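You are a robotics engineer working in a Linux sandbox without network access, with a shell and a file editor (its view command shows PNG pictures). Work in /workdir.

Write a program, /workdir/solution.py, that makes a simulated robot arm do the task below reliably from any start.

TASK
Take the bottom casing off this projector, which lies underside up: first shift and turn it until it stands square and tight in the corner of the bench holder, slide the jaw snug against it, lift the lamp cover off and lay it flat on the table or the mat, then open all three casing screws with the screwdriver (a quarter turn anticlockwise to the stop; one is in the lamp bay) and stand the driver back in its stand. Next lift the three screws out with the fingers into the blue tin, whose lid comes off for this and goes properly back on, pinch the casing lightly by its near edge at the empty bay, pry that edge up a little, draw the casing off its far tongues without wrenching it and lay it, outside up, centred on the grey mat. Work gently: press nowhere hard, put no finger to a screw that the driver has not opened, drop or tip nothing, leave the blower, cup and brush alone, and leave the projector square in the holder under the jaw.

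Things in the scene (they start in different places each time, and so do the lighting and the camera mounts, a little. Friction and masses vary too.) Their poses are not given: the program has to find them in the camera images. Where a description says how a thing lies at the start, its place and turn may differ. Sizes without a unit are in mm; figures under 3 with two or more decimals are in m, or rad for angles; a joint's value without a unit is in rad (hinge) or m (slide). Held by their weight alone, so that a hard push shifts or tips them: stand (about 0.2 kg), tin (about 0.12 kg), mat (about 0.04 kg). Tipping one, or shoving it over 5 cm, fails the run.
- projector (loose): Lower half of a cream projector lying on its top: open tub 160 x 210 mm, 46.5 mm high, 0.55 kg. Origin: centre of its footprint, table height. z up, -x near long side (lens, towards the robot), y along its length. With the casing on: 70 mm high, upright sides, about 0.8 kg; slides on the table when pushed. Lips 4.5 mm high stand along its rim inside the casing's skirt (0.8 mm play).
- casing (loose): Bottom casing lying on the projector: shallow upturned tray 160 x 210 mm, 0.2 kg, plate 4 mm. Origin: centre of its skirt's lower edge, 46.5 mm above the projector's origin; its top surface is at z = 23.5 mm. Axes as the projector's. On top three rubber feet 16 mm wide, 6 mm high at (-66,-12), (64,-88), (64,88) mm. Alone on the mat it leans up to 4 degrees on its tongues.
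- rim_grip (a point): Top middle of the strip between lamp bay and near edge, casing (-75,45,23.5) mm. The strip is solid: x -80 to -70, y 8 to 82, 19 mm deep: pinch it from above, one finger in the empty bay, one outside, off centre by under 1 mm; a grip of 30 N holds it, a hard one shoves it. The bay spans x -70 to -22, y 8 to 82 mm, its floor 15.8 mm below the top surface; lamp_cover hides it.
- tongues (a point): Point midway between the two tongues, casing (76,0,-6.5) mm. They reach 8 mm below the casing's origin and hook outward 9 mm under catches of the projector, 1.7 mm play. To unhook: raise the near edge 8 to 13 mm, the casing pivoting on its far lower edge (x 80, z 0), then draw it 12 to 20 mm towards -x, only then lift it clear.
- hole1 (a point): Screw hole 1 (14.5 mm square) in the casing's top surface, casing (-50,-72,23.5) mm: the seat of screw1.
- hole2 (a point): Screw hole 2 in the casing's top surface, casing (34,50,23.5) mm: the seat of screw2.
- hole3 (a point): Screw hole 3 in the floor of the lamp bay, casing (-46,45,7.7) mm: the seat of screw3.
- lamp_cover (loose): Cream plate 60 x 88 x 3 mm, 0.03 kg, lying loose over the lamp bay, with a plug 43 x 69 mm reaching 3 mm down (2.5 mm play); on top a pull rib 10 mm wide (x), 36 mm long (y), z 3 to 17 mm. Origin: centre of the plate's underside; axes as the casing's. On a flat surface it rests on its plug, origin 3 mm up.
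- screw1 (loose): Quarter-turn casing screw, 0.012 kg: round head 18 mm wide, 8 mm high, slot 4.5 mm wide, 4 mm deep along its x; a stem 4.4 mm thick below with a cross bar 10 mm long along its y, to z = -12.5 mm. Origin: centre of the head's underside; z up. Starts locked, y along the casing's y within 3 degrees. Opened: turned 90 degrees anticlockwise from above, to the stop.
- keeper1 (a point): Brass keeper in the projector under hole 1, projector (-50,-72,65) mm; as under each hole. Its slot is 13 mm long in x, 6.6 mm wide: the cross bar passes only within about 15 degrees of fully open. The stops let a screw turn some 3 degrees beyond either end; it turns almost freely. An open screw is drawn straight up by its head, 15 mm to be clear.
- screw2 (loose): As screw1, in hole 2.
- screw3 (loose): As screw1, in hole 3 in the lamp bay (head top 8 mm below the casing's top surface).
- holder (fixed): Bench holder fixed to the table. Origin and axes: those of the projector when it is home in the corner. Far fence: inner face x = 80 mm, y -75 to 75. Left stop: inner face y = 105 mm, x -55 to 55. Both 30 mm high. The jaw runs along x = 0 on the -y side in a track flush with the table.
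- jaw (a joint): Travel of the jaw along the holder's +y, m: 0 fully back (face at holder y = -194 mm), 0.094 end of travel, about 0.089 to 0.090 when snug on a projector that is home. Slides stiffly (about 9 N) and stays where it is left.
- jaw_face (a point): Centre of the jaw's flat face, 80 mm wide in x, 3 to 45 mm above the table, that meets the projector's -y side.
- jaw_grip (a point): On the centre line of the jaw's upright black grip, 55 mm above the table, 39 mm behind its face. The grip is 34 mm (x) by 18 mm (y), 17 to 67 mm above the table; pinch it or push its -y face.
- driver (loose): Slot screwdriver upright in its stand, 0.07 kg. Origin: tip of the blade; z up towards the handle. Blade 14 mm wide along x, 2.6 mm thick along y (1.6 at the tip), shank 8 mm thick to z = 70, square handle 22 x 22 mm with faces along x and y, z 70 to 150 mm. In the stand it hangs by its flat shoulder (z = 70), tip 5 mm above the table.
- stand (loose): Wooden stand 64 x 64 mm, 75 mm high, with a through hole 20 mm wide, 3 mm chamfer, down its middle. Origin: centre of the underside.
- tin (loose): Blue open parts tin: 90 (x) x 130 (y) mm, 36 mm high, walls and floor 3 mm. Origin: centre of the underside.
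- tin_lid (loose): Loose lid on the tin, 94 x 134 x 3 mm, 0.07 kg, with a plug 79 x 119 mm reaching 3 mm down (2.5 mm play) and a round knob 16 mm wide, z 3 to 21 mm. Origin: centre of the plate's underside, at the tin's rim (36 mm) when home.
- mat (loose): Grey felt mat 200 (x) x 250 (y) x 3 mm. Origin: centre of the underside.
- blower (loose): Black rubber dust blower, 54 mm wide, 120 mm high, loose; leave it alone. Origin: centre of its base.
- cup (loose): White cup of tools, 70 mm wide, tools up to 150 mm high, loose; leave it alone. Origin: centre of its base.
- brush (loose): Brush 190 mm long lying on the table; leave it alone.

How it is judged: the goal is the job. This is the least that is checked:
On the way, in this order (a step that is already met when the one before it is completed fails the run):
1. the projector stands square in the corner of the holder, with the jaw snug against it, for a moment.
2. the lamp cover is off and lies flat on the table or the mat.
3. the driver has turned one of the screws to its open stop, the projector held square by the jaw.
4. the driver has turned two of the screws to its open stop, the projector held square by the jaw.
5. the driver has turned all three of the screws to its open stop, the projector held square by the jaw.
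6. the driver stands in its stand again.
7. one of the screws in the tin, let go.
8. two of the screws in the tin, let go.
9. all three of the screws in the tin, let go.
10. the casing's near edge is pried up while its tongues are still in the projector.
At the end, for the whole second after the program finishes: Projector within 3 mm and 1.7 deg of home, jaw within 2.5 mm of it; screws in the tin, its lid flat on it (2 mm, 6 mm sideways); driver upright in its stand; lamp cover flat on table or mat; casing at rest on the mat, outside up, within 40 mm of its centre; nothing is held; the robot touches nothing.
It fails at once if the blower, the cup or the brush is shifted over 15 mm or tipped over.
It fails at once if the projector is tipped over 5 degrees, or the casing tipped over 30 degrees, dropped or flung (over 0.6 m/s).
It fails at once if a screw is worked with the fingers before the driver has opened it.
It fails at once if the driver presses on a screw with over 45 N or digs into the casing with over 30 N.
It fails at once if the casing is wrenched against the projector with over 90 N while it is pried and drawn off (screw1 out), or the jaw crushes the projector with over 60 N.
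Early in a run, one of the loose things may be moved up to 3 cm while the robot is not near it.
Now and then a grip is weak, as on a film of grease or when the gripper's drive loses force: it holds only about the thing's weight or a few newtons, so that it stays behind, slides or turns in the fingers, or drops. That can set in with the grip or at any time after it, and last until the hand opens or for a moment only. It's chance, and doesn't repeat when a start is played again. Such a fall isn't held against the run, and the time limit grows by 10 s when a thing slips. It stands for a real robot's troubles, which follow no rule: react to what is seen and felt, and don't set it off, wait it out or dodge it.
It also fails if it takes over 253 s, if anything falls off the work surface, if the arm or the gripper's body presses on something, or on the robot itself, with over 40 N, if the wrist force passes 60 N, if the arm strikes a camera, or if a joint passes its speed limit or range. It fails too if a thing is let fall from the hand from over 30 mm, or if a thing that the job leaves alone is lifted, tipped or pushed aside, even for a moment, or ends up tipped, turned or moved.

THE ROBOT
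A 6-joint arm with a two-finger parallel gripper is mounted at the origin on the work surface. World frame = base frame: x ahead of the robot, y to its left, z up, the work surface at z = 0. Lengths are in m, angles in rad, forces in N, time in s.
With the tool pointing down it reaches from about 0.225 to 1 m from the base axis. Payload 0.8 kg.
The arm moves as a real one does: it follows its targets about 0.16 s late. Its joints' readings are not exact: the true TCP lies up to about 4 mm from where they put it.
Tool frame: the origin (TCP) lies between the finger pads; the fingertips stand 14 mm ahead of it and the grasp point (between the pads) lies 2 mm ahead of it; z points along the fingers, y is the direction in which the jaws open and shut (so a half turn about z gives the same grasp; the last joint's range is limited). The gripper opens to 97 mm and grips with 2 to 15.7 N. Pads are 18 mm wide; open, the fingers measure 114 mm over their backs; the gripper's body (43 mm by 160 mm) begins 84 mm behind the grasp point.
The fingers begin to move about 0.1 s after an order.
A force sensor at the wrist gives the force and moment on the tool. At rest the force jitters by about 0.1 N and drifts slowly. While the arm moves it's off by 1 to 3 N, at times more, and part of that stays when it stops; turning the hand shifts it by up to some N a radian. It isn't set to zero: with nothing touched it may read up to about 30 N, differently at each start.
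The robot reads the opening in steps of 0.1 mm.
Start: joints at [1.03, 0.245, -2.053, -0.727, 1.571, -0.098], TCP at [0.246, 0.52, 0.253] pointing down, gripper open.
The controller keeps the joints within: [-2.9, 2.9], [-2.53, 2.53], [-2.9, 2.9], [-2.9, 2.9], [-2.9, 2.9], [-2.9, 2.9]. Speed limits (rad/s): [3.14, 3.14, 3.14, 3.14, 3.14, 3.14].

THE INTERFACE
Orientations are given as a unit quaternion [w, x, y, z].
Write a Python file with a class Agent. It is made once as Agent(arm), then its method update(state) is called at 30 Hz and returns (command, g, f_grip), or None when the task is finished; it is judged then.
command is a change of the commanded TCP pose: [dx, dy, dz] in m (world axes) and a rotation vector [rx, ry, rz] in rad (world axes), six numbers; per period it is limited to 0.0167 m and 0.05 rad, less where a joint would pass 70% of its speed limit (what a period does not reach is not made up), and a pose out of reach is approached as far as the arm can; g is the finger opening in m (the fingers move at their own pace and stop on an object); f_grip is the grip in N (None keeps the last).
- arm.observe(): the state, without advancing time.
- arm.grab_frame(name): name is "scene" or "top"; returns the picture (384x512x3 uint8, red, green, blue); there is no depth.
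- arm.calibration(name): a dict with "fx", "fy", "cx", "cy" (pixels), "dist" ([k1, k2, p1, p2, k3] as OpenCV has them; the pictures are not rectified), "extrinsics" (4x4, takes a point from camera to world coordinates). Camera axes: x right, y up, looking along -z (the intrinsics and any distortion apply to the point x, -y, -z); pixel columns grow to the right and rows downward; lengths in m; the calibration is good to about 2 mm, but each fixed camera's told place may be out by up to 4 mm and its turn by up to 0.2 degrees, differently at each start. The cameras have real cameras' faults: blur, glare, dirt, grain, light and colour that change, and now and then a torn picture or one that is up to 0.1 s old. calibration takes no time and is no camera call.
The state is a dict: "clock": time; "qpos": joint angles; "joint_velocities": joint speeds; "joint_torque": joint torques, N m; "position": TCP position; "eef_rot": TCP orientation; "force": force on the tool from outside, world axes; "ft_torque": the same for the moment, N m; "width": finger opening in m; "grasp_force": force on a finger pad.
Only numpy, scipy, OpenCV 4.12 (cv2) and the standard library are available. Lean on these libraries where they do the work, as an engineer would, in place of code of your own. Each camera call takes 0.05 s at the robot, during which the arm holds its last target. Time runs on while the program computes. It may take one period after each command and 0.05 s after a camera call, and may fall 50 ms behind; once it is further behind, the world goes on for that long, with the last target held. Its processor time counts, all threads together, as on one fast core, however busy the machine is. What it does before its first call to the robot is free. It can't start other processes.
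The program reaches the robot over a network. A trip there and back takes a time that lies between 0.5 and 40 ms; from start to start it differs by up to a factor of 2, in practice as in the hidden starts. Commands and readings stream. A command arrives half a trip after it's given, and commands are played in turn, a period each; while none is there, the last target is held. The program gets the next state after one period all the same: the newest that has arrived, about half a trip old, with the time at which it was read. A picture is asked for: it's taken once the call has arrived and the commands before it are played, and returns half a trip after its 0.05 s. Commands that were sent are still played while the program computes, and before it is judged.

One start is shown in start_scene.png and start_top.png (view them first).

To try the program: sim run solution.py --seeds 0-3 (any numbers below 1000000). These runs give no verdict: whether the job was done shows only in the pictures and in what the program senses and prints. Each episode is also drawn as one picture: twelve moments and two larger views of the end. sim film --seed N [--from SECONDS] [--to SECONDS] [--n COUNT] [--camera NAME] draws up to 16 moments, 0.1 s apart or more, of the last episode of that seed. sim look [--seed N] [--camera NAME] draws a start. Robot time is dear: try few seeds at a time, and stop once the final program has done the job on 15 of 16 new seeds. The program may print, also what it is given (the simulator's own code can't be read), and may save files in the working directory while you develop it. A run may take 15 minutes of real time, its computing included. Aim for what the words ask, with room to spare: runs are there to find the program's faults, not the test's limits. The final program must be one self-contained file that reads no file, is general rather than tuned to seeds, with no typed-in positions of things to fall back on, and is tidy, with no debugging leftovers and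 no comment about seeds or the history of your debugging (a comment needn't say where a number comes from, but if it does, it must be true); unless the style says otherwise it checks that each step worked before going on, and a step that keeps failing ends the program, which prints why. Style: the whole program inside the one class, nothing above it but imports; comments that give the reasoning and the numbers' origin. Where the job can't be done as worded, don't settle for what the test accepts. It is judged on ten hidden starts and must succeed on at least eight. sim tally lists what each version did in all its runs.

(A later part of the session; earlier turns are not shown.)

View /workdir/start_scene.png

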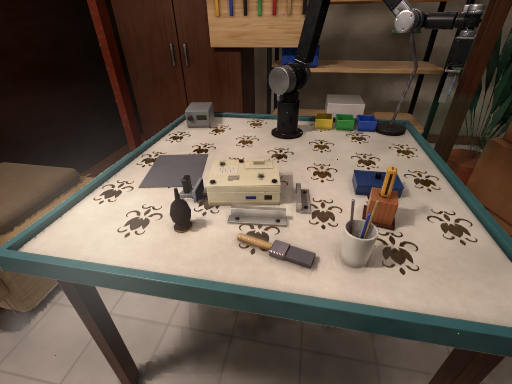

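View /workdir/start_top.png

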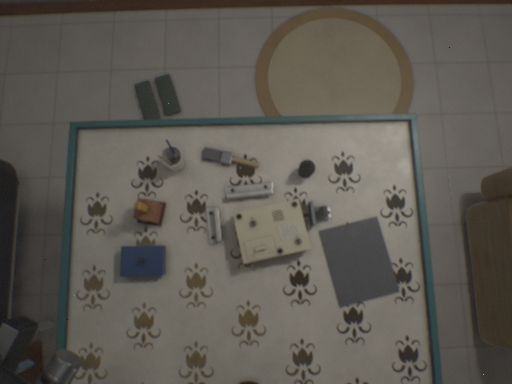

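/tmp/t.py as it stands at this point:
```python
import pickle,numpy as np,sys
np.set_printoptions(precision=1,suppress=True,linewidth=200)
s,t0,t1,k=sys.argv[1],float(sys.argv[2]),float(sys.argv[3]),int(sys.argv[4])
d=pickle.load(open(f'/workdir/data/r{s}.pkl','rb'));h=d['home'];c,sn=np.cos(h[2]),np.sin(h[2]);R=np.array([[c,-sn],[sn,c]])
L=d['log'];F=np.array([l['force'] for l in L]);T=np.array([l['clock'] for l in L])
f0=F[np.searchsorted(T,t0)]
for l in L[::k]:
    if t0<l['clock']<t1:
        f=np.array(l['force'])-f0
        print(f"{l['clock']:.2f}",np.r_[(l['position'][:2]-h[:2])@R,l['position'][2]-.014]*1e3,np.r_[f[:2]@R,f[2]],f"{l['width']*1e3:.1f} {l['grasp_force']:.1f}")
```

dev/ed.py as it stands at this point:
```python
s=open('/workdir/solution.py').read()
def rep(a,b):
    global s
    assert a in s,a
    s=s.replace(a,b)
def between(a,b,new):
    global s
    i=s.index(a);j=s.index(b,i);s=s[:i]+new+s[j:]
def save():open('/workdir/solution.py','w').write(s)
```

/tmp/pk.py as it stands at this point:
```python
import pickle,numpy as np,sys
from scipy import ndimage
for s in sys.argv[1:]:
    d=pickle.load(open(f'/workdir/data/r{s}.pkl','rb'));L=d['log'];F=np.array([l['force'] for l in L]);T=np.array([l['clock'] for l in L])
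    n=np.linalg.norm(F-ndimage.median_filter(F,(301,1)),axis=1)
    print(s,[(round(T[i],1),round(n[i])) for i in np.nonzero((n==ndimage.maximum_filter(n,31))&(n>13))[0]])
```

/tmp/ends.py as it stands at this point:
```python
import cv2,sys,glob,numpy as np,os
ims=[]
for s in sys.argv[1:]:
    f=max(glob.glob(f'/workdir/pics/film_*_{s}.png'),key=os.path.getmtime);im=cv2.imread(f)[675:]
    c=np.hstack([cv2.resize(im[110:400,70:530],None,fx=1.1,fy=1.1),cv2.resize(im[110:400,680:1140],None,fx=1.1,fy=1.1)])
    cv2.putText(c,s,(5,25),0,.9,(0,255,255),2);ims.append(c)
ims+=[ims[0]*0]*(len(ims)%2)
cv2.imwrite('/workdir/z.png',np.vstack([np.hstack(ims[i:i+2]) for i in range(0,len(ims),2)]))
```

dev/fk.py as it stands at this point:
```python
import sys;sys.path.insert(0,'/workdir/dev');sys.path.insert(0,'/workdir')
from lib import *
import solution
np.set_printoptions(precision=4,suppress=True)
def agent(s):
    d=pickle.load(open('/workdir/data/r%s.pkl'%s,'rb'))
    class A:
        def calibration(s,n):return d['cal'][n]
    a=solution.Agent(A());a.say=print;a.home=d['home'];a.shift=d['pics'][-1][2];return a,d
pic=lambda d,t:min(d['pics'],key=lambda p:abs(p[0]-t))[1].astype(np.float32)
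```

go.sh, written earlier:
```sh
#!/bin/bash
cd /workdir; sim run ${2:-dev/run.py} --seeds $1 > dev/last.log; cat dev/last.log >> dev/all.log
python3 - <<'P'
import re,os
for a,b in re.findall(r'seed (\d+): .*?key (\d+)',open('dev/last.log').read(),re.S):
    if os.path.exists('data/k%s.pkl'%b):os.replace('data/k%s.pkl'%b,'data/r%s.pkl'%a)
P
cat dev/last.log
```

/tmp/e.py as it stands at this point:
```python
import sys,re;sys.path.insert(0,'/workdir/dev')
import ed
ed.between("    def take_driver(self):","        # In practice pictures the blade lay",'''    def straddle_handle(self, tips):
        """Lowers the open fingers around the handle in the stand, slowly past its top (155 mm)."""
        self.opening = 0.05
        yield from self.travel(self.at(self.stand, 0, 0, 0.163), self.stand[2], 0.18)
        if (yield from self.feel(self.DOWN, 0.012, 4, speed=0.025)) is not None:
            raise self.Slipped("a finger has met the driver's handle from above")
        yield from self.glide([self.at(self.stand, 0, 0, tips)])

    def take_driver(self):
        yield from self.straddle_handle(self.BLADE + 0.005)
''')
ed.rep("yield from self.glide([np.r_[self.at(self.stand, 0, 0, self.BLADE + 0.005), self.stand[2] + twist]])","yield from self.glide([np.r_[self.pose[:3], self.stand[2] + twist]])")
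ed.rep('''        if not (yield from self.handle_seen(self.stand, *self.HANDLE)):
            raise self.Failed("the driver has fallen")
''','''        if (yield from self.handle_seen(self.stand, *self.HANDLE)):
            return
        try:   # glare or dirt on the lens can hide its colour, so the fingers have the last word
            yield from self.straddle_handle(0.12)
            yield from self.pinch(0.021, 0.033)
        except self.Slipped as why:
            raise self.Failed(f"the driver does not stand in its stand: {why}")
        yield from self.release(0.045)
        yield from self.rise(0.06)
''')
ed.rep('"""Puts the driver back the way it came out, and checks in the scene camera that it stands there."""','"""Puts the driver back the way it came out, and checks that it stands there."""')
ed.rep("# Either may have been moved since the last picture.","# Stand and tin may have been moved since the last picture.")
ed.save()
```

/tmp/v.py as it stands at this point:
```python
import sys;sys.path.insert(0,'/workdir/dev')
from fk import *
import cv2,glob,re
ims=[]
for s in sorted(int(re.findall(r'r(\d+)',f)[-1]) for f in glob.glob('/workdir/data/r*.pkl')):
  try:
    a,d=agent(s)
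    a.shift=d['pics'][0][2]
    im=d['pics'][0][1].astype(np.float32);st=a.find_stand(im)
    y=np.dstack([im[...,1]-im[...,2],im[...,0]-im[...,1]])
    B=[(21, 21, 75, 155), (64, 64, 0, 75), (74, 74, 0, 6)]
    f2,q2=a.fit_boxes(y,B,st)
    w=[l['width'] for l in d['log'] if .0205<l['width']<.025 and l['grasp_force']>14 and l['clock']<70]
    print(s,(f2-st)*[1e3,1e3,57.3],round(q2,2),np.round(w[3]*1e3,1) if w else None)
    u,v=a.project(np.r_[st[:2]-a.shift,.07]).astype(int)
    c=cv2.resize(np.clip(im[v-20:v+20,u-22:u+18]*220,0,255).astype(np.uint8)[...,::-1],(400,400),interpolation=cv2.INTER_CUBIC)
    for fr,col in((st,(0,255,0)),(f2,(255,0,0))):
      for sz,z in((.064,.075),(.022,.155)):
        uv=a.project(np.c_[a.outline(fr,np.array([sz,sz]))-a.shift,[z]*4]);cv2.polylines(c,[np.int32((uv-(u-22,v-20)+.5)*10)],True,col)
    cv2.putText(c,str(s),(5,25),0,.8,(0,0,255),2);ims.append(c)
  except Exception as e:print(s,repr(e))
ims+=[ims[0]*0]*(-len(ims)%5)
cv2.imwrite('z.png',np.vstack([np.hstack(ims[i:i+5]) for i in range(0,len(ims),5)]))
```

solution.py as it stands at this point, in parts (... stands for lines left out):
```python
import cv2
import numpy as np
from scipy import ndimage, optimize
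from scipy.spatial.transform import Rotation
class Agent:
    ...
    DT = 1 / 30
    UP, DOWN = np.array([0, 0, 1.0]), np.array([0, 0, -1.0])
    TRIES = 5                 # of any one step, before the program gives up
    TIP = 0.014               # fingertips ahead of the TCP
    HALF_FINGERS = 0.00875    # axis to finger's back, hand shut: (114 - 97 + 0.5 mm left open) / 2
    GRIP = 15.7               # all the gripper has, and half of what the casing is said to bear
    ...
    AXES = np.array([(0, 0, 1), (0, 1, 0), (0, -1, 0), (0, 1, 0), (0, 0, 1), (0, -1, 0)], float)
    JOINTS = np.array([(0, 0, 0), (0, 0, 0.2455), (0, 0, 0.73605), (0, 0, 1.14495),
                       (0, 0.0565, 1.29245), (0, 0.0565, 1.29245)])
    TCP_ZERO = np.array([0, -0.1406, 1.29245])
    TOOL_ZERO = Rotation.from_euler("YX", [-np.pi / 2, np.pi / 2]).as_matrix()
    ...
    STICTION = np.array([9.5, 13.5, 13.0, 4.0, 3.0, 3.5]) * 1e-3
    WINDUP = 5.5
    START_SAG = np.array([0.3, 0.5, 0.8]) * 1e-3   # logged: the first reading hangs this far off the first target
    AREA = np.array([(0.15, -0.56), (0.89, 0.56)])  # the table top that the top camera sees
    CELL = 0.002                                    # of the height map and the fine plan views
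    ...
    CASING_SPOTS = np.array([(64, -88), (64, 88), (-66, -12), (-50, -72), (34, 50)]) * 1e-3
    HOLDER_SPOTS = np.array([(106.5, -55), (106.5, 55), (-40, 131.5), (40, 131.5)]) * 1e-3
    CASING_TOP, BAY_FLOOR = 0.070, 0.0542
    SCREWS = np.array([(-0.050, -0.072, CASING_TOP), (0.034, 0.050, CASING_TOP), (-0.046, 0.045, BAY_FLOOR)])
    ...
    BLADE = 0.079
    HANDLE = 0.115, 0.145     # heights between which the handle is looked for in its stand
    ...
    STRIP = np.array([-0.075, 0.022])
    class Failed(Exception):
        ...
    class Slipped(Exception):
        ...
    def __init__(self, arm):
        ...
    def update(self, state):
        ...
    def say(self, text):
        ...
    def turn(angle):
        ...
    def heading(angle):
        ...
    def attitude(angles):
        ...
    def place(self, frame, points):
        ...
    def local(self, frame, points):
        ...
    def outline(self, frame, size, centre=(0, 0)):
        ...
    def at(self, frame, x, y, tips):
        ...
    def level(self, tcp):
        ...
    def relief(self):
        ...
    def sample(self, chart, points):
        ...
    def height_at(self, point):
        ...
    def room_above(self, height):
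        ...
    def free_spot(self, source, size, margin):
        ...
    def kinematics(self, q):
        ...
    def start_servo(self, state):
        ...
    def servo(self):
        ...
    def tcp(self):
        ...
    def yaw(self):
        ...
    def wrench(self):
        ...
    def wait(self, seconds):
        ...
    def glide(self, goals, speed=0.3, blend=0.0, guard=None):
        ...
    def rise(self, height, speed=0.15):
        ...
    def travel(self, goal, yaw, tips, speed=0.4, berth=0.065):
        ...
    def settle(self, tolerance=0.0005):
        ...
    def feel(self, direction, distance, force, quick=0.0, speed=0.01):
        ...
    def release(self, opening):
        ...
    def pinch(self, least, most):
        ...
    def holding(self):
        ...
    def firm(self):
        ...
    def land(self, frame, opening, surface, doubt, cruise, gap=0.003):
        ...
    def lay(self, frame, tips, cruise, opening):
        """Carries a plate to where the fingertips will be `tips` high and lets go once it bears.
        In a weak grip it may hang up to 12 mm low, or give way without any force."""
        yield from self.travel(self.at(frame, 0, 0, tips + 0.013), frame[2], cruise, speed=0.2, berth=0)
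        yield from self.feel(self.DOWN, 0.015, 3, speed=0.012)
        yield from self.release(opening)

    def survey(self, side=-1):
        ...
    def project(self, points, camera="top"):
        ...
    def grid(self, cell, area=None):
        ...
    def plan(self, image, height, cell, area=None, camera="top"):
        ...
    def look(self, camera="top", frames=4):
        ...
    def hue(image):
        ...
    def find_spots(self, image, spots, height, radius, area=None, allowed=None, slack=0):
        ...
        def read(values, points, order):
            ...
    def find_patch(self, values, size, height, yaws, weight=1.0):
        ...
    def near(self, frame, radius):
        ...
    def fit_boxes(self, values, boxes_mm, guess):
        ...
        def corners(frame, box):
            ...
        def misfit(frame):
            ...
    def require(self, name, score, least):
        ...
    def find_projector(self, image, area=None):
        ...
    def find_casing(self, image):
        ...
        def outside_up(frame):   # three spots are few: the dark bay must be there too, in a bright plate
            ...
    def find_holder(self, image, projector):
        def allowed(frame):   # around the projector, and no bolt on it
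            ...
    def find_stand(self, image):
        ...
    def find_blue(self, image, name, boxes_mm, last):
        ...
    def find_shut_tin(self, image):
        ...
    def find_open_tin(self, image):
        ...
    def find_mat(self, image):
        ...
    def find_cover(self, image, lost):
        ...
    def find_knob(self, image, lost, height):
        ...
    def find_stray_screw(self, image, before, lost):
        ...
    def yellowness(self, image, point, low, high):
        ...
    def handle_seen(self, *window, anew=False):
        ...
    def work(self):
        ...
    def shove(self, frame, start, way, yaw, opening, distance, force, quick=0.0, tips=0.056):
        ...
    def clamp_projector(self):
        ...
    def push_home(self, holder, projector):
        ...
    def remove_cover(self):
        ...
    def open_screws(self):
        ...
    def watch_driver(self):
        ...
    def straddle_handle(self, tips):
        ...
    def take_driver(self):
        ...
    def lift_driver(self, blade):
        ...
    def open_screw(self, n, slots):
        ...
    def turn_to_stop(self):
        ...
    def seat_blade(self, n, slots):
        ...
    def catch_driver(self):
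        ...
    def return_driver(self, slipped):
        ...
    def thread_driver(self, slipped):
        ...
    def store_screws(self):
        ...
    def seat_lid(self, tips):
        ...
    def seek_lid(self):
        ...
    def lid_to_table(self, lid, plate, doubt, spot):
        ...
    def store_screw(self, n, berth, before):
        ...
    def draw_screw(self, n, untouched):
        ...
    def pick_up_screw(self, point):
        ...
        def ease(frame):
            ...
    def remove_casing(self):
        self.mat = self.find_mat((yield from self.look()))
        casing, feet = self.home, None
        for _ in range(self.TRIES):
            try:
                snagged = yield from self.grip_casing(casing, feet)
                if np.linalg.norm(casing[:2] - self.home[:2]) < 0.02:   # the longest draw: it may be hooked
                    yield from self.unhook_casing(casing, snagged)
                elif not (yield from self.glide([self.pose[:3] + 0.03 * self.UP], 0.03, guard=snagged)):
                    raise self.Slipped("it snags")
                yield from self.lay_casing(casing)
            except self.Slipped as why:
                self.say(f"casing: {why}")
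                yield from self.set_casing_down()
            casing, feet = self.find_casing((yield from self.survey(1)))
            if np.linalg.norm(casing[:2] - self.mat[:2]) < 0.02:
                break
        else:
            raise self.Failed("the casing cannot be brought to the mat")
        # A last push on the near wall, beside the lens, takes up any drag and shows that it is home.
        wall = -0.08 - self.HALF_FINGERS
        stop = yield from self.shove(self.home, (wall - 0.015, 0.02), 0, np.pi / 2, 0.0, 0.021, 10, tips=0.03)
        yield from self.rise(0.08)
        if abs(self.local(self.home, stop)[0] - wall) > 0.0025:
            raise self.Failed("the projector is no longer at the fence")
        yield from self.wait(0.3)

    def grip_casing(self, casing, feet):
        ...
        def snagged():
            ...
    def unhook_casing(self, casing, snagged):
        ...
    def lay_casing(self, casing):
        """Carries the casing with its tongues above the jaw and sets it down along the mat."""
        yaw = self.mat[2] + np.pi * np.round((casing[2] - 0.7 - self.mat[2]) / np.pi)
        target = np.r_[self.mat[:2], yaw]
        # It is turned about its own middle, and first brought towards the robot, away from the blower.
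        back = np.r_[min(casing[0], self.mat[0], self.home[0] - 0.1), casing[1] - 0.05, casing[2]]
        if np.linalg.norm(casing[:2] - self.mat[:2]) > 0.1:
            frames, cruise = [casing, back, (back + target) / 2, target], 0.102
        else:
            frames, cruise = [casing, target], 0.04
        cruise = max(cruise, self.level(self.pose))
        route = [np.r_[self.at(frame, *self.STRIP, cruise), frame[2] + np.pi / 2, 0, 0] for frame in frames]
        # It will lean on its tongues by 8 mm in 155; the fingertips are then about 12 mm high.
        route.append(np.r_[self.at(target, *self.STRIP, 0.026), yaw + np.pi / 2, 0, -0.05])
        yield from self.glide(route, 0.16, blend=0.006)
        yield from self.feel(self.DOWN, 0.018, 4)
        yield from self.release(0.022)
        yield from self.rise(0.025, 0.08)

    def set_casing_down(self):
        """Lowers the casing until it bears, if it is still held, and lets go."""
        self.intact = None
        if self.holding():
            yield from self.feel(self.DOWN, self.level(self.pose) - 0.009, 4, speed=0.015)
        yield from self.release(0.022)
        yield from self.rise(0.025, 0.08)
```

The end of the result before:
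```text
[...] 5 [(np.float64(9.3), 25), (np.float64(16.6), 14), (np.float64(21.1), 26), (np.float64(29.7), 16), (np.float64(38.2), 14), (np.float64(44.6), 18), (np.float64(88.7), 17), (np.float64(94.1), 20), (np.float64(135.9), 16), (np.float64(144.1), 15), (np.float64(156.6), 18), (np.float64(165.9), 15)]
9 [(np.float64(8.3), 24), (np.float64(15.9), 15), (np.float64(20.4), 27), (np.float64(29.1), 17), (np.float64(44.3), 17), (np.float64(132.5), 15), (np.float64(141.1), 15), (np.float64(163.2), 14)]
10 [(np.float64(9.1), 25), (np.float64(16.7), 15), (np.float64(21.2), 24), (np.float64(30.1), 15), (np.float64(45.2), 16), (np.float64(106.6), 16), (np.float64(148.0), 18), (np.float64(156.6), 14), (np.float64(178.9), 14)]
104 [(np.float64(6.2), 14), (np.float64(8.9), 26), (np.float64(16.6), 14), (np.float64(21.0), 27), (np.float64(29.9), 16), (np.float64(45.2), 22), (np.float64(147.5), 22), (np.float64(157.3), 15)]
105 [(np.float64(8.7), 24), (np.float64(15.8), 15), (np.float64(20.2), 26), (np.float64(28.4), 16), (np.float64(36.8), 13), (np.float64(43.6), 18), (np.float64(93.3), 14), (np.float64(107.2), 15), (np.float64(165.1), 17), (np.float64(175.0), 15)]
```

```bash
cd /workdir && python3 /tmp/t.py 203 147.8 150.6 1;python3 /tmp/t.py 203 42.9 44.2 1
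```

```text
147.82 [-75.2  22.1  62.4] [0. 0. 0.] 22.1 0.0
147.86 [-75.3  22.1  60.9] [-0.5  0.1 -0.1] 22.1 0.0
147.89 [-75.3  22.1  59.5] [ 0.1  0.1 -0.5] 22.1 0.0
147.93 [-75.4  22.1  58.2] [ 0.2 -0.2 -0.6] 22.1 0.0
147.96 [-75.4  22.1  57.2] [ 0.4 -0.4 -0.9] 22.1 0.0
147.99 [-75.4  22.1  56.3] [ 0.3 -0.1 -0.5] 22.1 0.0
148.03 [-75.4  22.1  55.8] [-0.2  0.2 -1. ] 22.1 0.0
148.06 [-75.4  22.1  55.4] [-0.3 -0.1 -0.9] 22.1 0.0
148.09 [-75.3  22.1  55.3] [-0.4  0.2 -1. ] 22.1 0.0
148.12 [-75.3  22.1  55.2] [-0.3  0.2 -0.7] 22.1 0.0
148.16 [-75.2  22.1  55.2] [-0.3  0.4 -0.6] 22.1 0.0
148.19 [-75.2  22.1  55.3] [-0.4 -0.1 -0.6] 21.8 0.0
148.22 [-75.1  22.1  55.3] [-0.4  0.1 -0.6] 19.5 0.0
148.26 [-75.1  22.1  55.3] [-0.3 -0.  -0.6] 16.0 0.0
148.29 [-75.1  22.1  55.3] [-0.4  0.  -0.7] 11.7 0.0
148.32 [-75.1  22.1  55.3] [-1.3  0.1  0.3] 9.8 15.7
148.36 [-75.1  22.1  55.3] [-1.4  0.7  0.4] 9.8 15.7
148.39 [-75.1  22.1  55.3] [-1.3  1.6  0.6] 9.8 15.7
148.43 [-75.1  22.   55.3] [-1.3  1.7  0.5] 9.8 15.7
148.46 [-75.1  22.   55.3] [-1.3  1.7  0.5] 9.8 15.7
148.49 [-75.1  22.   55.3] [-1.   1.3  0. ] 10.0 1.8
148.53 [-75.1  22.   55.3] [-1.2  1.1 -0. ] 10.0 2.0
148.56 [-75.1  22.   55.3] [-1.3  1.1 -0. ] 10.0 2.0
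148.59 [-75.1  22.   55.3] [-1.5  1.1  0.1] 10.0 2.0
148.62 [-75.1  22.   55.3] [-1.3  1.2  0.1] 10.0 2.0
148.66 [-75.1  22.   55.3] [-1.3  1.3  0.2] 10.0 2.0
148.69 [-75.1  22.   55.3] [-1.3  1.1 -0.1] 10.0 2.0
148.72 [-75.1  22.   55.3] [-1.1  1.3  0. ] 10.0 2.0
148.76 [-75.1  22.   55.2] [-2.6  1.2  3.2] 10.0 2.0
148.79 [-75.1  21.9  54.9] [-3.7  0.4  3.3] 10.0 2.0
148.82 [-75.1  21.9  54.5] [-4.  -0.3  3.2] 10.1 2.0
148.86 [-75.1  21.9  54. ] [-4.9 -0.2  6.4] 10.1 4.1
148.89 [-75.1  21.9  53.9] [-11.6   0.7  18.9] 10.1 9.8
148.93 [-75.1  21.9  53.8] [-12.4   0.5  20.9] 9.8 27.4
148.96 [-75.1  21.9  53.8] [-12.    0.8  19.2] 9.8 23.2
148.99 [-75.1  21.9  53.9] [-10.6   0.6  16.1] 9.8 22.7
149.03 [-75.1  21.9  53.9] [-5.2 -0.   5.7] 10.0 8.3
149.06 [-75.8  21.9  53.8] [-20.5   1.2  21.4] 12.1 11.0
149.09 [-76.9  21.9  53.6] [-31.2   1.9  31.9] 14.7 16.1
149.12 [-77.8  21.9  53.7] [-30.9   1.8  31.1] 16.6 15.6
149.16 [-78.4  21.9  53.7] [-31.    1.9  32.3] 17.9 16.4
149.19 [-78.7  21.9  53.6] [-31.2   1.7  34.7] 18.5 17.6
149.22 [-78.8  21.9  53.6] [-31.1   2.1  36. ] 18.8 18.1
149.26 [-78.8  21.9  53.6] [-31.    1.9  36.3] 18.8 18.4
149.29 [-78.9  21.9  53.6] [-31.1   1.8  37.2] 18.9 18.8
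149.32 [-78.9  21.9  53.6] [-30.9   1.9  38.3] 19.0 19.3
149.36 [-79.   21.9  53.6] [-30.9   1.9  39. ] 19.2 19.6
149.39 [-79.   21.9  53.6] [-30.8   1.8  39.4] 19.3 19.9
149.43 [-79.1  21.9  53.6] [-30.8   1.7  40. ] 19.3 20.1
149.46 [-79.1  21.9  53.6] [-30.8   1.7  40.3] 19.4 20.4
149.49 [-79.1  21.9  53.6] [-30.8   1.5  40.3] 19.4 20.3
149.53 [-79.2  21.9  53.6] [-30.8   1.7  40.4] 19.5 20.3
149.56 [-79.2  21.9  53.6] [-30.9   1.7  40.6] 19.5 20.5
149.59 [-79.2  21.9  53.6] [-30.8   1.7  40.6] 19.7 20.5
149.62 [-79.2  21.9  53.5] [-30.9   1.5  40.8] 19.7 20.6
149.66 [-79.3  21.9  53.5] [-30.9   1.6  40.8] 19.7 20.6
149.69 [-79.3  21.9  53.5] [-31.    1.6  40.9] 19.7 20.6
149.72 [-79.3  21.9  53.5] [-31.    1.5  41.1] 19.7 20.7
149.76 [-79.3  21.9  53.5] [-30.9   1.6  40.9] 19.8 20.7
149.79 [-79.3  21.9  53.5] [-31.    1.6  41. ] 19.8 20.7
149.82 [-79.3  21.9  53.5] [-30.9   1.6  41.1] 19.8 20.7
149.86 [-79.3  21.9  53.5] [-30.9   1.6  41.3] 19.8 20.7
149.89 [-79.3  21.9  53.5] [-30.8   1.5  41.3] 19.8 20.8
149.93 [-79.3  21.9  53.5] [-31.1   1.5  41.3] 19.8 20.8
149.96 [-79.3  21.9  53.5] [-30.9   1.6  41.3] 19.8 20.8
149.99 [-79.3  21.9  53.5] [-30.8   1.5  41.2] 19.8 20.8
150.03 [-79.3  21.9  53.5] [-30.9   1.7  41.2] 19.8 20.8
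150.06 [-79.3  21.9  53.5] [-30.8   1.3  40.4] 19.8 20.3
150.09 [-79.6  21.9  53.6] [-30.6   0.9  37.9] 20.4 19.1
150.12 [-80.   22.   53.8] [-21.3  -0.3  24. ] 21.0 12.4
150.16 [-80.3  22.   54.1] [-10.1   0.1   8.7] 21.4 4.8
150.19 [-80.2  21.9  54.8] [-0.1  0.2 -0.8] 21.8 0.0
150.22 [-80.   21.8  55.8] [ 0.2  0.3 -0.8] 21.9 0.0
150.26 [-79.9  21.7  57.3] [-1.  -0.1 -0.3] 21.9 0.0
150.29 [-79.6  21.7  59.5] [-0.7  0.1 -1. ] 21.9 0.0
150.32 [-79.1  21.6  62.1] [-0.4 -1.3 -0.3] 21.9 0.0
150.36 [-78.4  21.6  65. ] [-0.7 -1.6 -0.4] 22.1 0.0
150.39 [-77.7  21.6  67.9] [-1.  -0.2 -1.2] 22.1 0.0
150.43 [-77.1  21.5  70.6] [-1.4 -0.7 -0.8] 22.1 0.0
150.46 [-76.5  21.5  73. ] [-0.8 -1.2 -0.5] 22.1 0.0
150.49 [-76.1  21.5  75. ] [ 0.  -0.8  0.4] 22.1 0.0
150.53 [-75.9  21.5  76.5] [-0.7 -0.7 -0.7] 22.1 0.0
150.56 [-75.8  21.5  77.8] [-0.5 -0.7 -0.9] 22.1 0.0
150.59 [-75.9  21.5  79.3] [-0.8 -0.6 -1.2] 22.1 0.0
42.91 [-166.    38.3   18.6] [0. 0. 0.] 9.8 15.7
42.94 [-165.8   38.3   18.2] [ 0.5 -0.1  0.4] 9.8 15.7
42.98 [-165.6   38.3   17.8] [ 0.5 -0.2  0.8] 9.8 15.7
43.01 [-165.5   38.2   17.5] [ 0.5 -0.7  0.3] 9.8 15.7
43.04 [-165.5   38.3   17.1] [ 0.3 -0.3  0.3] 9.8 15.7
43.08 [-165.5   38.3   16.7] [ 0.2 -0.7  0.1] 9.8 15.7
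43.11 [-165.6   38.3   16.3] [ 0.2 -0.8  0.3] 9.8 15.7
43.14 [-165.6   38.3   15.9] [ 0.5 -0.7  0.1] 9.8 15.7
43.17 [-165.7   38.3   15.4] [ 0.5 -0.2  0.1] 9.8 15.7
43.21 [-165.7   38.3   15. ] [ 0.1 -0.2  0.2] 9.8 15.7
43.24 [-165.7   38.3   14.6] [ 0.2 -0.1  0.4] 9.8 15.7
43.27 [-165.8   38.3   14.2] [ 0.1 -0.5  0.3] 9.8 15.7
43.31 [-165.8   38.3   13.8] [-0.4 -0.1  0.3] 9.8 15.7
43.34 [-165.9   38.3   13.4] [ 0.1 -0.3  0.3] 9.8 15.7
43.38 [-165.9   38.3   13. ] [ 0.3 -0.4  0.2] 9.8 15.7
43.41 [-165.9   38.3   12.6] [ 0.6 -0.1  0.3] 9.8 15.7
43.44 [-166.    38.3   12.2] [ 0.5 -0.   0.5] 9.8 15.7
43.48 [-166.    38.3   11.8] [ 0.5 -0.2  0.5] 9.8 15.7
43.51 [-166.1   38.3   11.4] [0.5 0.2 0.6] 9.8 15.7
43.54 [-166.1   38.3   11. ] [ 0.2 -0.2  0.4] 9.8 15.7
43.58 [-166.2   38.3   10.6] [ 0.2 -0.6  0.5] 9.8 15.7
43.61 [-166.2   38.3   10.2] [-0.4 -0.5  0.2] 9.8 15.7
43.64 [-166.    38.3    9.8] [-0.2 -0.7  0.2] 9.8 15.7
43.67 [-165.8   38.3    9.4] [-0.1 -0.3  0.4] 9.8 15.7
43.71 [-165.7   38.3    9.1] [ 0.2 -0.6  0. ] 9.8 15.7
43.74 [-165.6   38.3    8.7] [ 0.3 -0.4 -0.1] 9.8 15.7
43.77 [-165.6   38.3    8.5] [-9.1  0.3 16.9] 9.8 15.7
43.81 [-165.2   38.2    8.5] [-7.4  0.1 17.6] 9.8 15.7
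43.84 [-165.2   38.2    8.5] [-13.4   0.8  25.2] 9.8 15.7
43.88 [-165.2   38.2    8.5] [-11.1   0.6  22.1] 9.8 15.7
43.91 [-165.3   38.2    8.5] [-6.   0.  18.2] 9.8 15.7
43.94 [-165.3   38.2    8.5] [-1.5 -0.3  2.9] 10.0 1.8
43.98 [-165.5   38.3    8.3] [-0.5  0.1  0.5] 12.2 0.0
44.01 [-165.7   38.3    8.2] [ 0.3 -0.5  0.5] 15.9 0.0
44.04 [-165.9   38.3    8. ] [ 0.3 -0.6  0.1] 20.2 0.0
44.08 [-166.    38.3    7.9] [ 0.6 -0.8  0.3] 24.6 0.0
44.11 [-166.1   38.3    7.9] [ 0.4 -0.3  0.5] 27.3 0.0
44.14 [-166.2   38.3    7.8] [ 0.3 -0.4  0.5] 28.7 0.0
44.17 [-166.2   38.3    7.8] [ 0.4 -0.5  0.4] 29.4 0.0
```

```bash
cd /workdir && cat > /tmp/e.py <<'P'
import sys,re;sys.path.insert(0,'/workdir/dev')
import ed
ed.rep('''        yield from self.feel(self.DOWN, 0.018, 4)
        yield from self.release(0.022)
        yield from self.rise(0.025, 0.08)
''','''        yield from self.set_casing_down()
''')
ed.rep('''            yield from self.feel(self.DOWN, self.level(self.pose) - 0.009, 4, speed=0.015)
        yield from self.release(0.022)
''','''            yield from self.feel(self.DOWN, self.level(self.pose) - 0.008, 4)
        # The inner finger may stand on the bay's floor. Opened there, it locks by friction and levers
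        # the hand down with some 50 N, so the hand starts upward just ahead of the fingers.
        self.pose[2] += 0.004
        yield from self.wait(0.07)
        yield from self.release(0.022)
''')
ed.rep("yield from self.feel(self.DOWN, 0.015, 3, speed=0.012)","yield from self.feel(self.DOWN, 0.015, 3, speed=0.008)")
ed.save()
P
python3 /tmp/e.py; tail -18 solution.py; echo '{"44221":[["casing",1,0.0,"weak",60]],"*":[["casing",1,1.2,"weak",80],["casing",2,9.0,"weak",200],["lid",1,0.5,"weak",200],["cover",1,0.5,"weak",200]]}' > dev/inj.json; dev/go.sh 203,104; python3 /tmp/pk.py 203 104 | sed 's/np.float64//g'
```

```text
        cruise = max(cruise, self.level(self.pose))
        route = [np.r_[self.at(frame, *self.STRIP, cruise), frame[2] + np.pi / 2, 0, 0] for frame in frames]
        # It will lean on its tongues by 8 mm in 155; the fingertips are then about 12 mm high.
        route.append(np.r_[self.at(target, *self.STRIP, 0.026), yaw + np.pi / 2, 0, -0.05])
        yield from self.glide(route, 0.16, blend=0.006)
        yield from self.set_casing_down()

    def set_casing_down(self):
        """Lowers the casing until it bears, if it is still held, and lets go."""
        self.intact = None
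        if self.holding():
            yield from self.feel(self.DOWN, self.level(self.pose) - 0.008, 4)
        # The inner finger may stand on the bay's floor. Opened there, it locks by friction and levers
        # the hand down with some 50 N, so the hand starts upward just ahead of the fingers.
        self.pose[2] += 0.004
        yield from self.wait(0.07)
        yield from self.release(0.022)
        yield from self.rise(0.025, 0.08)
seed 203: ran (171.37 s, 0.69 s of it while the program computed)
  peaks (forces smoothed over 0.04 s; joint_speed as a share of its limit): {'wrist_N': 25.65, 'joint_speed': 0.58}
  printed:
    key 44221
      36.8 s  the projector is home under the jaw
      44.5 s  the lamp cover lies on the table
      86.3 s  the screws are open and the driver is in its stand
     132.0 s  the screws are in the tin and its lid is on
     136.3 s  INJECT weak 60
     136.3 s  casing: it has moved in the fingers or left them
     170.0 s  the casing lies on the mat
seed 104: ran (174.97 s, 0.74 s of it while the program computed)
  peaks (forces smoothed over 0.04 s; joint_speed as a share of its limit): {'wrist_N': 26.62, 'joint_speed': 0.58}
  printed:
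    key 38794
      38.4 s  the projector is home under the jaw
      42.0 s  INJECT weak 200
      46.1 s  the lamp cover lies on the table
      89.0 s  the screws are open and the driver is in its stand
      94.2 s  INJECT weak 200
     132.5 s  the screws are in the tin and its lid is on
     137.7 s  INJECT weak 80
     137.7 s  casing: it has moved in the fingers or left them
     159.5 s  INJECT weak 200
     173.5 s  the casing lies on the mat
seed 104 drawn, picture: /workdir/pics/film_69_104.png
seed 203 drawn, picture: /workdir/pics/film_69_203.png
2 run
203 [((8.8), 27), ((15.8), 15), ((20.3), 27), ((28.5), 16), ((36.8), 13), ((44.2), 16), ((89.5), 15), ((95.5), 13), ((136.8), 16), ((145.0), 16), ((157.3), 13), ((168.6), 16)]
104 [((6.3), 14), ((9.0), 26), ((16.7), 15), ((21.1), 27), ((30.0), 16), ((139.2), 32), ((147.8), 15), ((172.2), 16)]
```

```bash
cd /workdir && python3 /tmp/t.py 104 138.7 139.8 1; echo; python3 /tmp/t.py 104 161 165.5 3; echo; python3 /tmp/t.py 203 157 158 1; python3 /tmp/ends.py 200 201 202 203 104
```

View /workdir/z.png

```text
138.73 [-74.2  21.8  57.4] [ 0.1 -0.3 -0.1] 10.6 2.1
138.77 [-74.3  21.8  57.1] [-0.6 -0.3  0.1] 10.6 2.0
138.80 [-74.3  21.8  56.7] [-0.8 -0.4  0.1] 10.6 2.0
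138.83 [-74.4  21.8  56.4] [-0.9 -0.6  0.2] 10.6 2.0
138.87 [-74.4  21.8  56. ] [-1.1 -0.9  0. ] 10.7 2.0
138.90 [-74.4  21.8  55.7] [-1.3 -1.3  0.2] 10.7 2.0
138.93 [-74.4  21.7  55.4] [-1.4 -1.4 -0. ] 11.0 2.0
138.97 [-74.3  21.7  55.1] [-1.3 -1.3  0.4] 11.1 2.0
139.00 [-74.2  21.8  54.8] [-1.7 -1.5  1.5] 11.5 2.0
139.03 [-74.   21.8  54.7] [-3.  -1.9  5. ] 11.8 2.9
139.07 [-73.9  21.8  54.7] [-6.5 -2.   9.7] 11.8 4.5
139.10 [-73.9  21.8  54.6] [-8.5 -2.6 12. ] 11.8 5.3
139.13 [-73.9  21.8  54.6] [-8.7 -2.5 11.9] 11.8 5.3
139.17 [-74.2  21.8  54.6] [-19.3  -4.1  22.8] 10.8 15.4
139.20 [-74.5  21.7  54.8] [-5.1 -1.5  1.1] 10.2 15.4
139.23 [-74.4  21.7  55.4] [-4.3 -1.8  1.4] 10.1 15.1
139.27 [-74.4  21.7  55.8] [-2.6 -1.6  0.7] 10.3 4.2
139.30 [-74.   21.8  56.3] [3.5 0.1 1.1] 12.5 0.0
139.33 [-73.7  21.8  56.6] [ 2.9 -0.3  0.1] 16.1 0.0
139.37 [-73.4  21.9  56.9] [3.  0.3 0.5] 19.0 0.0
139.40 [-73.4  21.9  57.1] [ 2.8 -0.1  0.3] 20.5 0.0
139.43 [-73.4  21.9  57.2] [ 3.2 -0.3  0.5] 21.3 0.0
139.47 [-73.4  21.9  57.4] [3.1 0.2 0.4] 21.7 0.0
139.50 [-73.4  21.9  57.5] [3.1 0.  0.2] 21.8 0.0
139.53 [-73.5  21.9  57.8] [ 2.9 -0.1  0.5] 21.9 0.0
139.57 [-73.6  21.9  58.1] [2.6 0.5 0.6] 21.9 0.0
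139.60 [-73.6  21.8  58.7] [2.9 0.7 0.6] 21.9 0.0
139.63 [-73.7  21.8  59.6] [2.9 0.4 0.2] 22.1 0.0
139.67 [-73.8  21.8  60.9] [ 3.   0.3 -0.2] 22.1 0.0
139.70 [-73.7  21.8  62.6] [ 2.9  0.6 -0.7] 22.1 0.0
139.73 [-73.7  21.8  64.6] [ 2.5 -0.4  0. ] 22.1 0.0
139.77 [-73.6  21.8  66.9] [ 2.9 -0.3  0.3] 22.1 0.0

161.04 [-171.9 -335.1   26.3] [ 0.2 -0.1 -0. ] 10.0 2.0
161.14 [-171.9 -334.8   26.2] [ 0.5  0.1 -0. ] 10.0 2.0
161.24 [-172.  -334.7   26.1] [ 0.5 -0.2 -0.1] 10.0 2.0
161.34 [-172.2 -334.5   25.6] [0.5 0.3 0.3] 10.0 2.0
161.44 [-172.2 -334.4   24.9] [0.  1.2 0.7] 10.0 2.0
161.54 [-172.2 -334.3   23.9] [-0.1  1.6  0.2] 10.0 2.0
161.64 [-172.3 -334.1   22.9] [-0.2  1.7  0.8] 10.0 2.0
161.74 [-172.3 -334.1   21.9] [-0.4  2.2  0.1] 10.0 2.0
161.84 [-172.3 -334.1   20.9] [-0.3  2.4  0.4] 10.0 2.0
161.94 [-172.4 -334.    19.9] [-0.1  2.3  0.4] 10.0 2.0
162.04 [-172.4 -334.    18.9] [-0.3  2.1  0.9] 10.0 2.0
162.14 [-172.5 -333.9   17.9] [-0.3  2.5  0.5] 10.0 2.0
162.24 [-172.3 -334.1   17.1] [-2.6  3.7  4.8] 10.0 1.9
162.34 [-172.2 -334.    16.6] [-1.6  3.6  4. ] 10.0 2.0
162.44 [-172.3 -334.1   17.8] [-0.5  0.2 -0.2] 9.6 15.6
162.54 [-171.9 -334.3   20.4] [0.1 0.9 1.7] 15.5 0.0
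162.64 [-171.9 -334.4   21.1] [-0.3  1.1  1.1] 21.2 0.0
162.74 [-171.9 -334.3   21.1] [-0.4  1.1  0.8] 21.9 0.0
162.84 [-172.1 -334.2   21.8] [-0.4  1.3  0.9] 22.1 0.0
162.94 [-172.  -334.3   25.4] [-0.   0.9  0.7] 22.1 0.0
163.04 [-171.8 -334.4   31.9] [-0.5  0.2  0.8] 22.1 0.0
163.14 [-171.9 -334.3   38.9] [-0.4  1.4  0.3] 22.1 0.0
163.24 [-171.8 -334.4   44.3] [-0.5  1.3  0.8] 22.1 0.0
163.34 [-172.2 -334.1   47.5] [-0.3  0.8  0.4] 22.1 0.0
163.44 [-173.  -333.7   54.6] [0.6 0.7 1.4] 22.1 0.0
163.54 [-173.4 -333.4   68.9] [-0.3  1.9  1.2] 22.1 0.0
163.64 [-174.1 -332.9   88.3] [-0.   0.8  1.5] 22.1 0.0
163.74 [-174.4 -332.7  110.9] [-0.7  0.2  0.5] 22.1 0.0
163.84 [-174.5 -332.7  134. ] [-0.9  0.8  0.3] 22.1 0.0
163.94 [-174.4 -332.7  155.2] [ 0.6 -0.2  1.6] 22.1 0.0
164.04 [-174.7 -332.5  171.7] [-1.5  0.5  0.9] 22.1 0.0
164.14 [-176.1 -329.8  181.5] [1.  0.4 2. ] 22.1 0.0
164.24 [-180.1 -320.4  184.3] [ 0.5 -0.1  0.7] 22.1 0.0
164.34 [-187.9 -304.1  183.7] [1.7 1.3 1. ] 22.1 0.0
164.44 [-196.5 -283.6  184.3] [0.1 1.8 0.8] 22.1 0.0
164.54 [-207.  -258.8  184.9] [0.1 1.3 1.5] 22.1 0.0
164.64 [-219.5 -230.1  185.3] [-0.1  0.2  1.4] 22.1 0.0
164.74 [-233.5 -198.4  185.6] [0.5 2.3 0.8] 22.1 0.0
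164.84 [-248.2 -164.6  186. ] [ 1.8 -0.1  1.8] 22.1 0.0
164.94 [-264.  -129.3  186.2] [-0.4  2.2  0.3] 22.1 0.0
165.04 [-280.   -93.4  186.3] [-0.4  0.4  1.6] 22.1 0.0
165.14 [-296.   -57.7  186.5] [0.9 1.1 1.1] 22.1 0.0
165.24 [-311.6  -23.   186.6] [-0.9  3.3  0.1] 22.1 0.0
165.34 [-326.6   10.   186.6] [-0.2  0.9  1.3] 22.1 0.0
165.44 [-340.7   40.5  186.5] [-0.9  1.4  1.1] 22.1 0.0

157.03 [ -78.  -283.5   13.6] [0. 0. 0.] 9.8 15.7
157.06 [ -78.  -283.5   13.3] [-0.   0.2 -0. ] 9.8 15.7
157.09 [ -78.  -283.5   13. ] [0.1 0.6 0.3] 9.8 15.7
157.12 [ -78.  -283.5   12.7] [0.1 0.8 0.3] 9.8 15.7
157.16 [ -78.  -283.5   12.3] [0.4 0.9 0.4] 9.8 15.7
157.19 [ -78.  -283.5   12. ] [0.3 0.7 0.9] 9.8 15.7
157.22 [ -78.  -283.5   11.7] [-0.3  1.2  2.2] 9.8 15.7
157.26 [ -77.9 -283.5   11.6] [-4.8  4.4  9.9] 9.8 15.7
157.29 [ -77.9 -283.5   11.6] [-4.5  4.4 10.1] 9.8 15.7
157.32 [ -77.8 -283.6   11.6] [-4.7  4.9 11.2] 9.8 15.7
157.36 [ -77.7 -283.6   11.6] [-4.9  5.2 10.9] 9.8 15.7
157.39 [ -77.7 -283.6   11.6] [-3.8  4.4  7.7] 9.8 15.7
157.43 [ -77.8 -283.7   12. ] [0.4 0.3 0.5] 9.8 15.7
157.46 [ -78.  -283.7   12.5] [ 1.  -0.2 -0. ] 9.8 15.7
157.49 [ -78.  -283.7   13.2] [ 0.9 -0.5  0.1] 10.0 2.6
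157.53 [ -78.  -283.7   13.9] [ 1.2 -0.3  1.4] 12.2 0.0
157.56 [ -77.9 -283.8   14.6] [ 0.3 -0.4  1.4] 15.8 0.0
157.59 [ -77.9 -283.8   15. ] [ 0.1 -0.3  1.5] 18.9 0.0
157.62 [ -77.9 -283.8   15.2] [-0.1 -0.3  1.3] 20.4 0.0
157.66 [ -77.9 -283.8   15.3] [-0.1 -0.3  1.3] 21.3 0.0
157.69 [ -77.9 -283.8   15.4] [ 0.1 -0.5  1.2] 21.7 0.0
157.72 [ -77.9 -283.8   15.4] [-0.  -0.3  1.1] 21.8 0.0
157.76 [ -78.  -283.8   15.5] [ 0.2 -0.2  1.4] 21.9 0.0
157.79 [ -78.  -283.7   15.6] [ 0.1 -0.2  1.3] 21.9 0.0
157.82 [ -78.  -283.7   15.8] [0.2 0.  1.3] 21.9 0.0
157.86 [ -78.  -283.7   16.3] [ 0.4 -0.   0.8] 22.1 0.0
157.89 [ -78.  -283.7   17.2] [-0.  -0.1  0.8] 22.1 0.0
157.93 [ -78.  -283.7   18.4] [ 0.2 -0.1  0.5] 22.1 0.0
157.96 [ -77.9 -283.8   20.1] [-0.4 -1.4  0.9] 22.1 0.0
157.99 [ -77.8 -283.9   22. ] [-0.  -1.   1.1] 22.1 0.0
```

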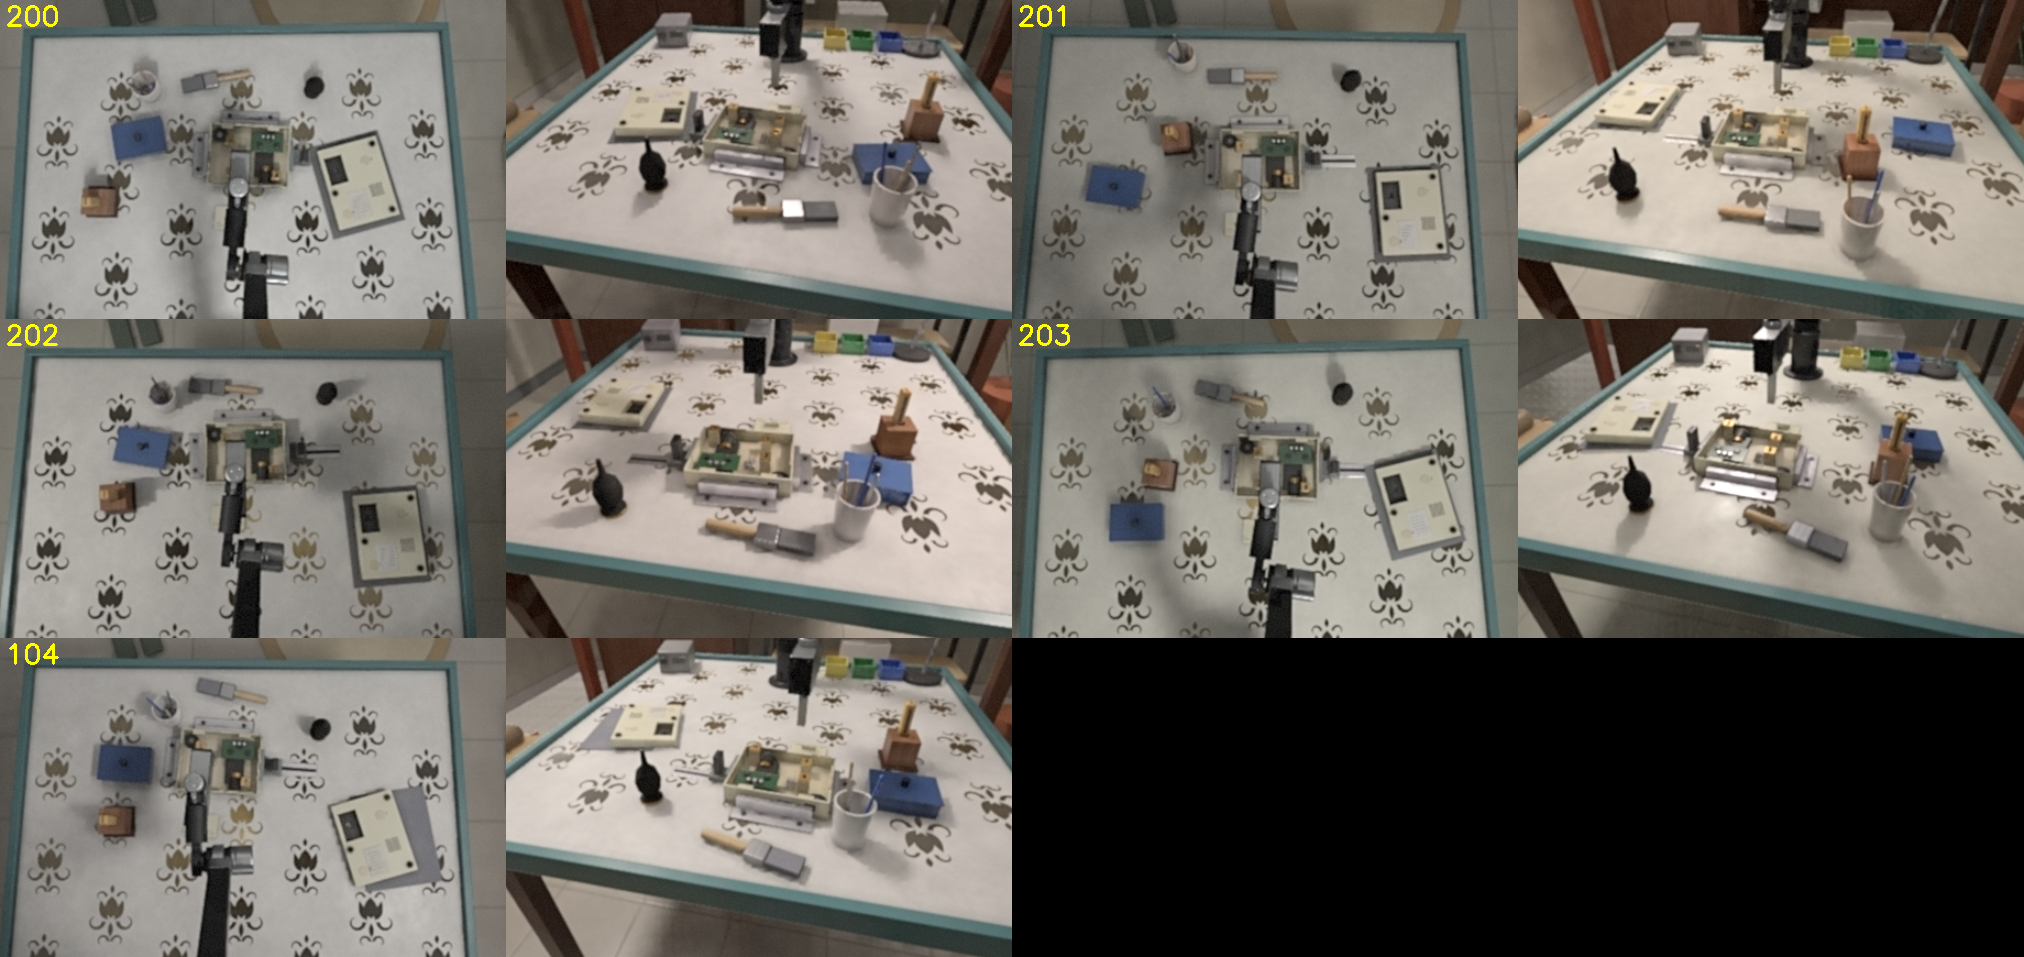

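```bash
cd /workdir && cat > /tmp/v.py <<'P'
import sys;sys.path.insert(0,'/workdir/dev')
from fk import *
import cv2,glob,re
for s in sorted(int(re.findall(r'r(\d+)',f)[-1]) for f in glob.glob('/workdir/data/r*.pkl')):
  try:
    a,d=agent(s)
    if 'lies on the mat' not in d['msgs'][-1][1]:continue
    t=[t for t,m in d['msgs'] if 'lid is on' in m][0]
    b=pic(d,t+.3);a.mat=a.find_mat(d['pics'][0][1].astype(np.float32));a.mat=a.find_mat(b)
    im=d['pics'][-1][1].astype(np.float32)
    c,feet=a.find_casing(im)
    felt=np.median(a.plan(b,.003,.01,a.mat[:2]+[(-.07,-.07),(.07,.07)]),axis=(0,1))
    o=a.outline(c,np.array([.166,.216]))-a.shift
    uv=a.project(np.vstack([np.c_[o,np.full(4,z)] for z in (0,feet)]))
    im2=cv2.fillConvexPoly(im.copy(),cv2.convexHull(np.int32(np.rint(uv))),felt.tolist())
    a.require=lambda n,sc,l:print(' score %.2f'%sc,end='')
    m=a.find_mat(im2)
    print('',s,np.round((m-a.mat)*[1e3,1e3,57.3],1),np.round(a.local(m,c[:2])*1e3,1))
  except Exception as e:print(s,repr(e))
P
python3 /tmp/v.py
```

```text
 score 0.29 0 [ 4.8 -5.1 -0.4] [-8.6 -2. ]
 score 0.31 2 [ 0.4 -2.7 -0.2] [-4.4  2.2]
 score 0.17 3 [-1.2 -3.7 -0.3] [-5.   3.9]
 score 0.28 4 [ 2.7 -0.5  0.3] [-4.5 -1.1]
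 score 0.21 5 [ 4.9 -4.1  0. ] [-8.2 -1.4]
 score 0.23 8 [-0.7 -0.   0.1] [-2.4 -1.6]
 score 0.20 9 [ 7.  -2.9  0.5] [-7.5 -4.2]
 score 0.25 10 [-2.3 -4.9 -0.6] [-7.8  3.9]
 score 0.27 12 [ 0.1  1.9 -0.6] [-1.   1.3]
 score 0.22 13 [ 0.8 -3.3  0.1] [-5.   2.3]
 score 0.26 14 [ 2.9 -1.2 -0.6] [-3.1  0.2]
 score 0.18 103 [ 3.3  0.4 -0.9] [-3.9 -0.9]
 score 0.15 104 [  2.3 -36.2  -8.9] [-40.2   8. ]
 score 0.37 105 [-1.  -0.6 -0.4] [-4.7  2.6]
 score 0.21 203 [3.3 0.  0. ] [-2.4 -0.8]
```

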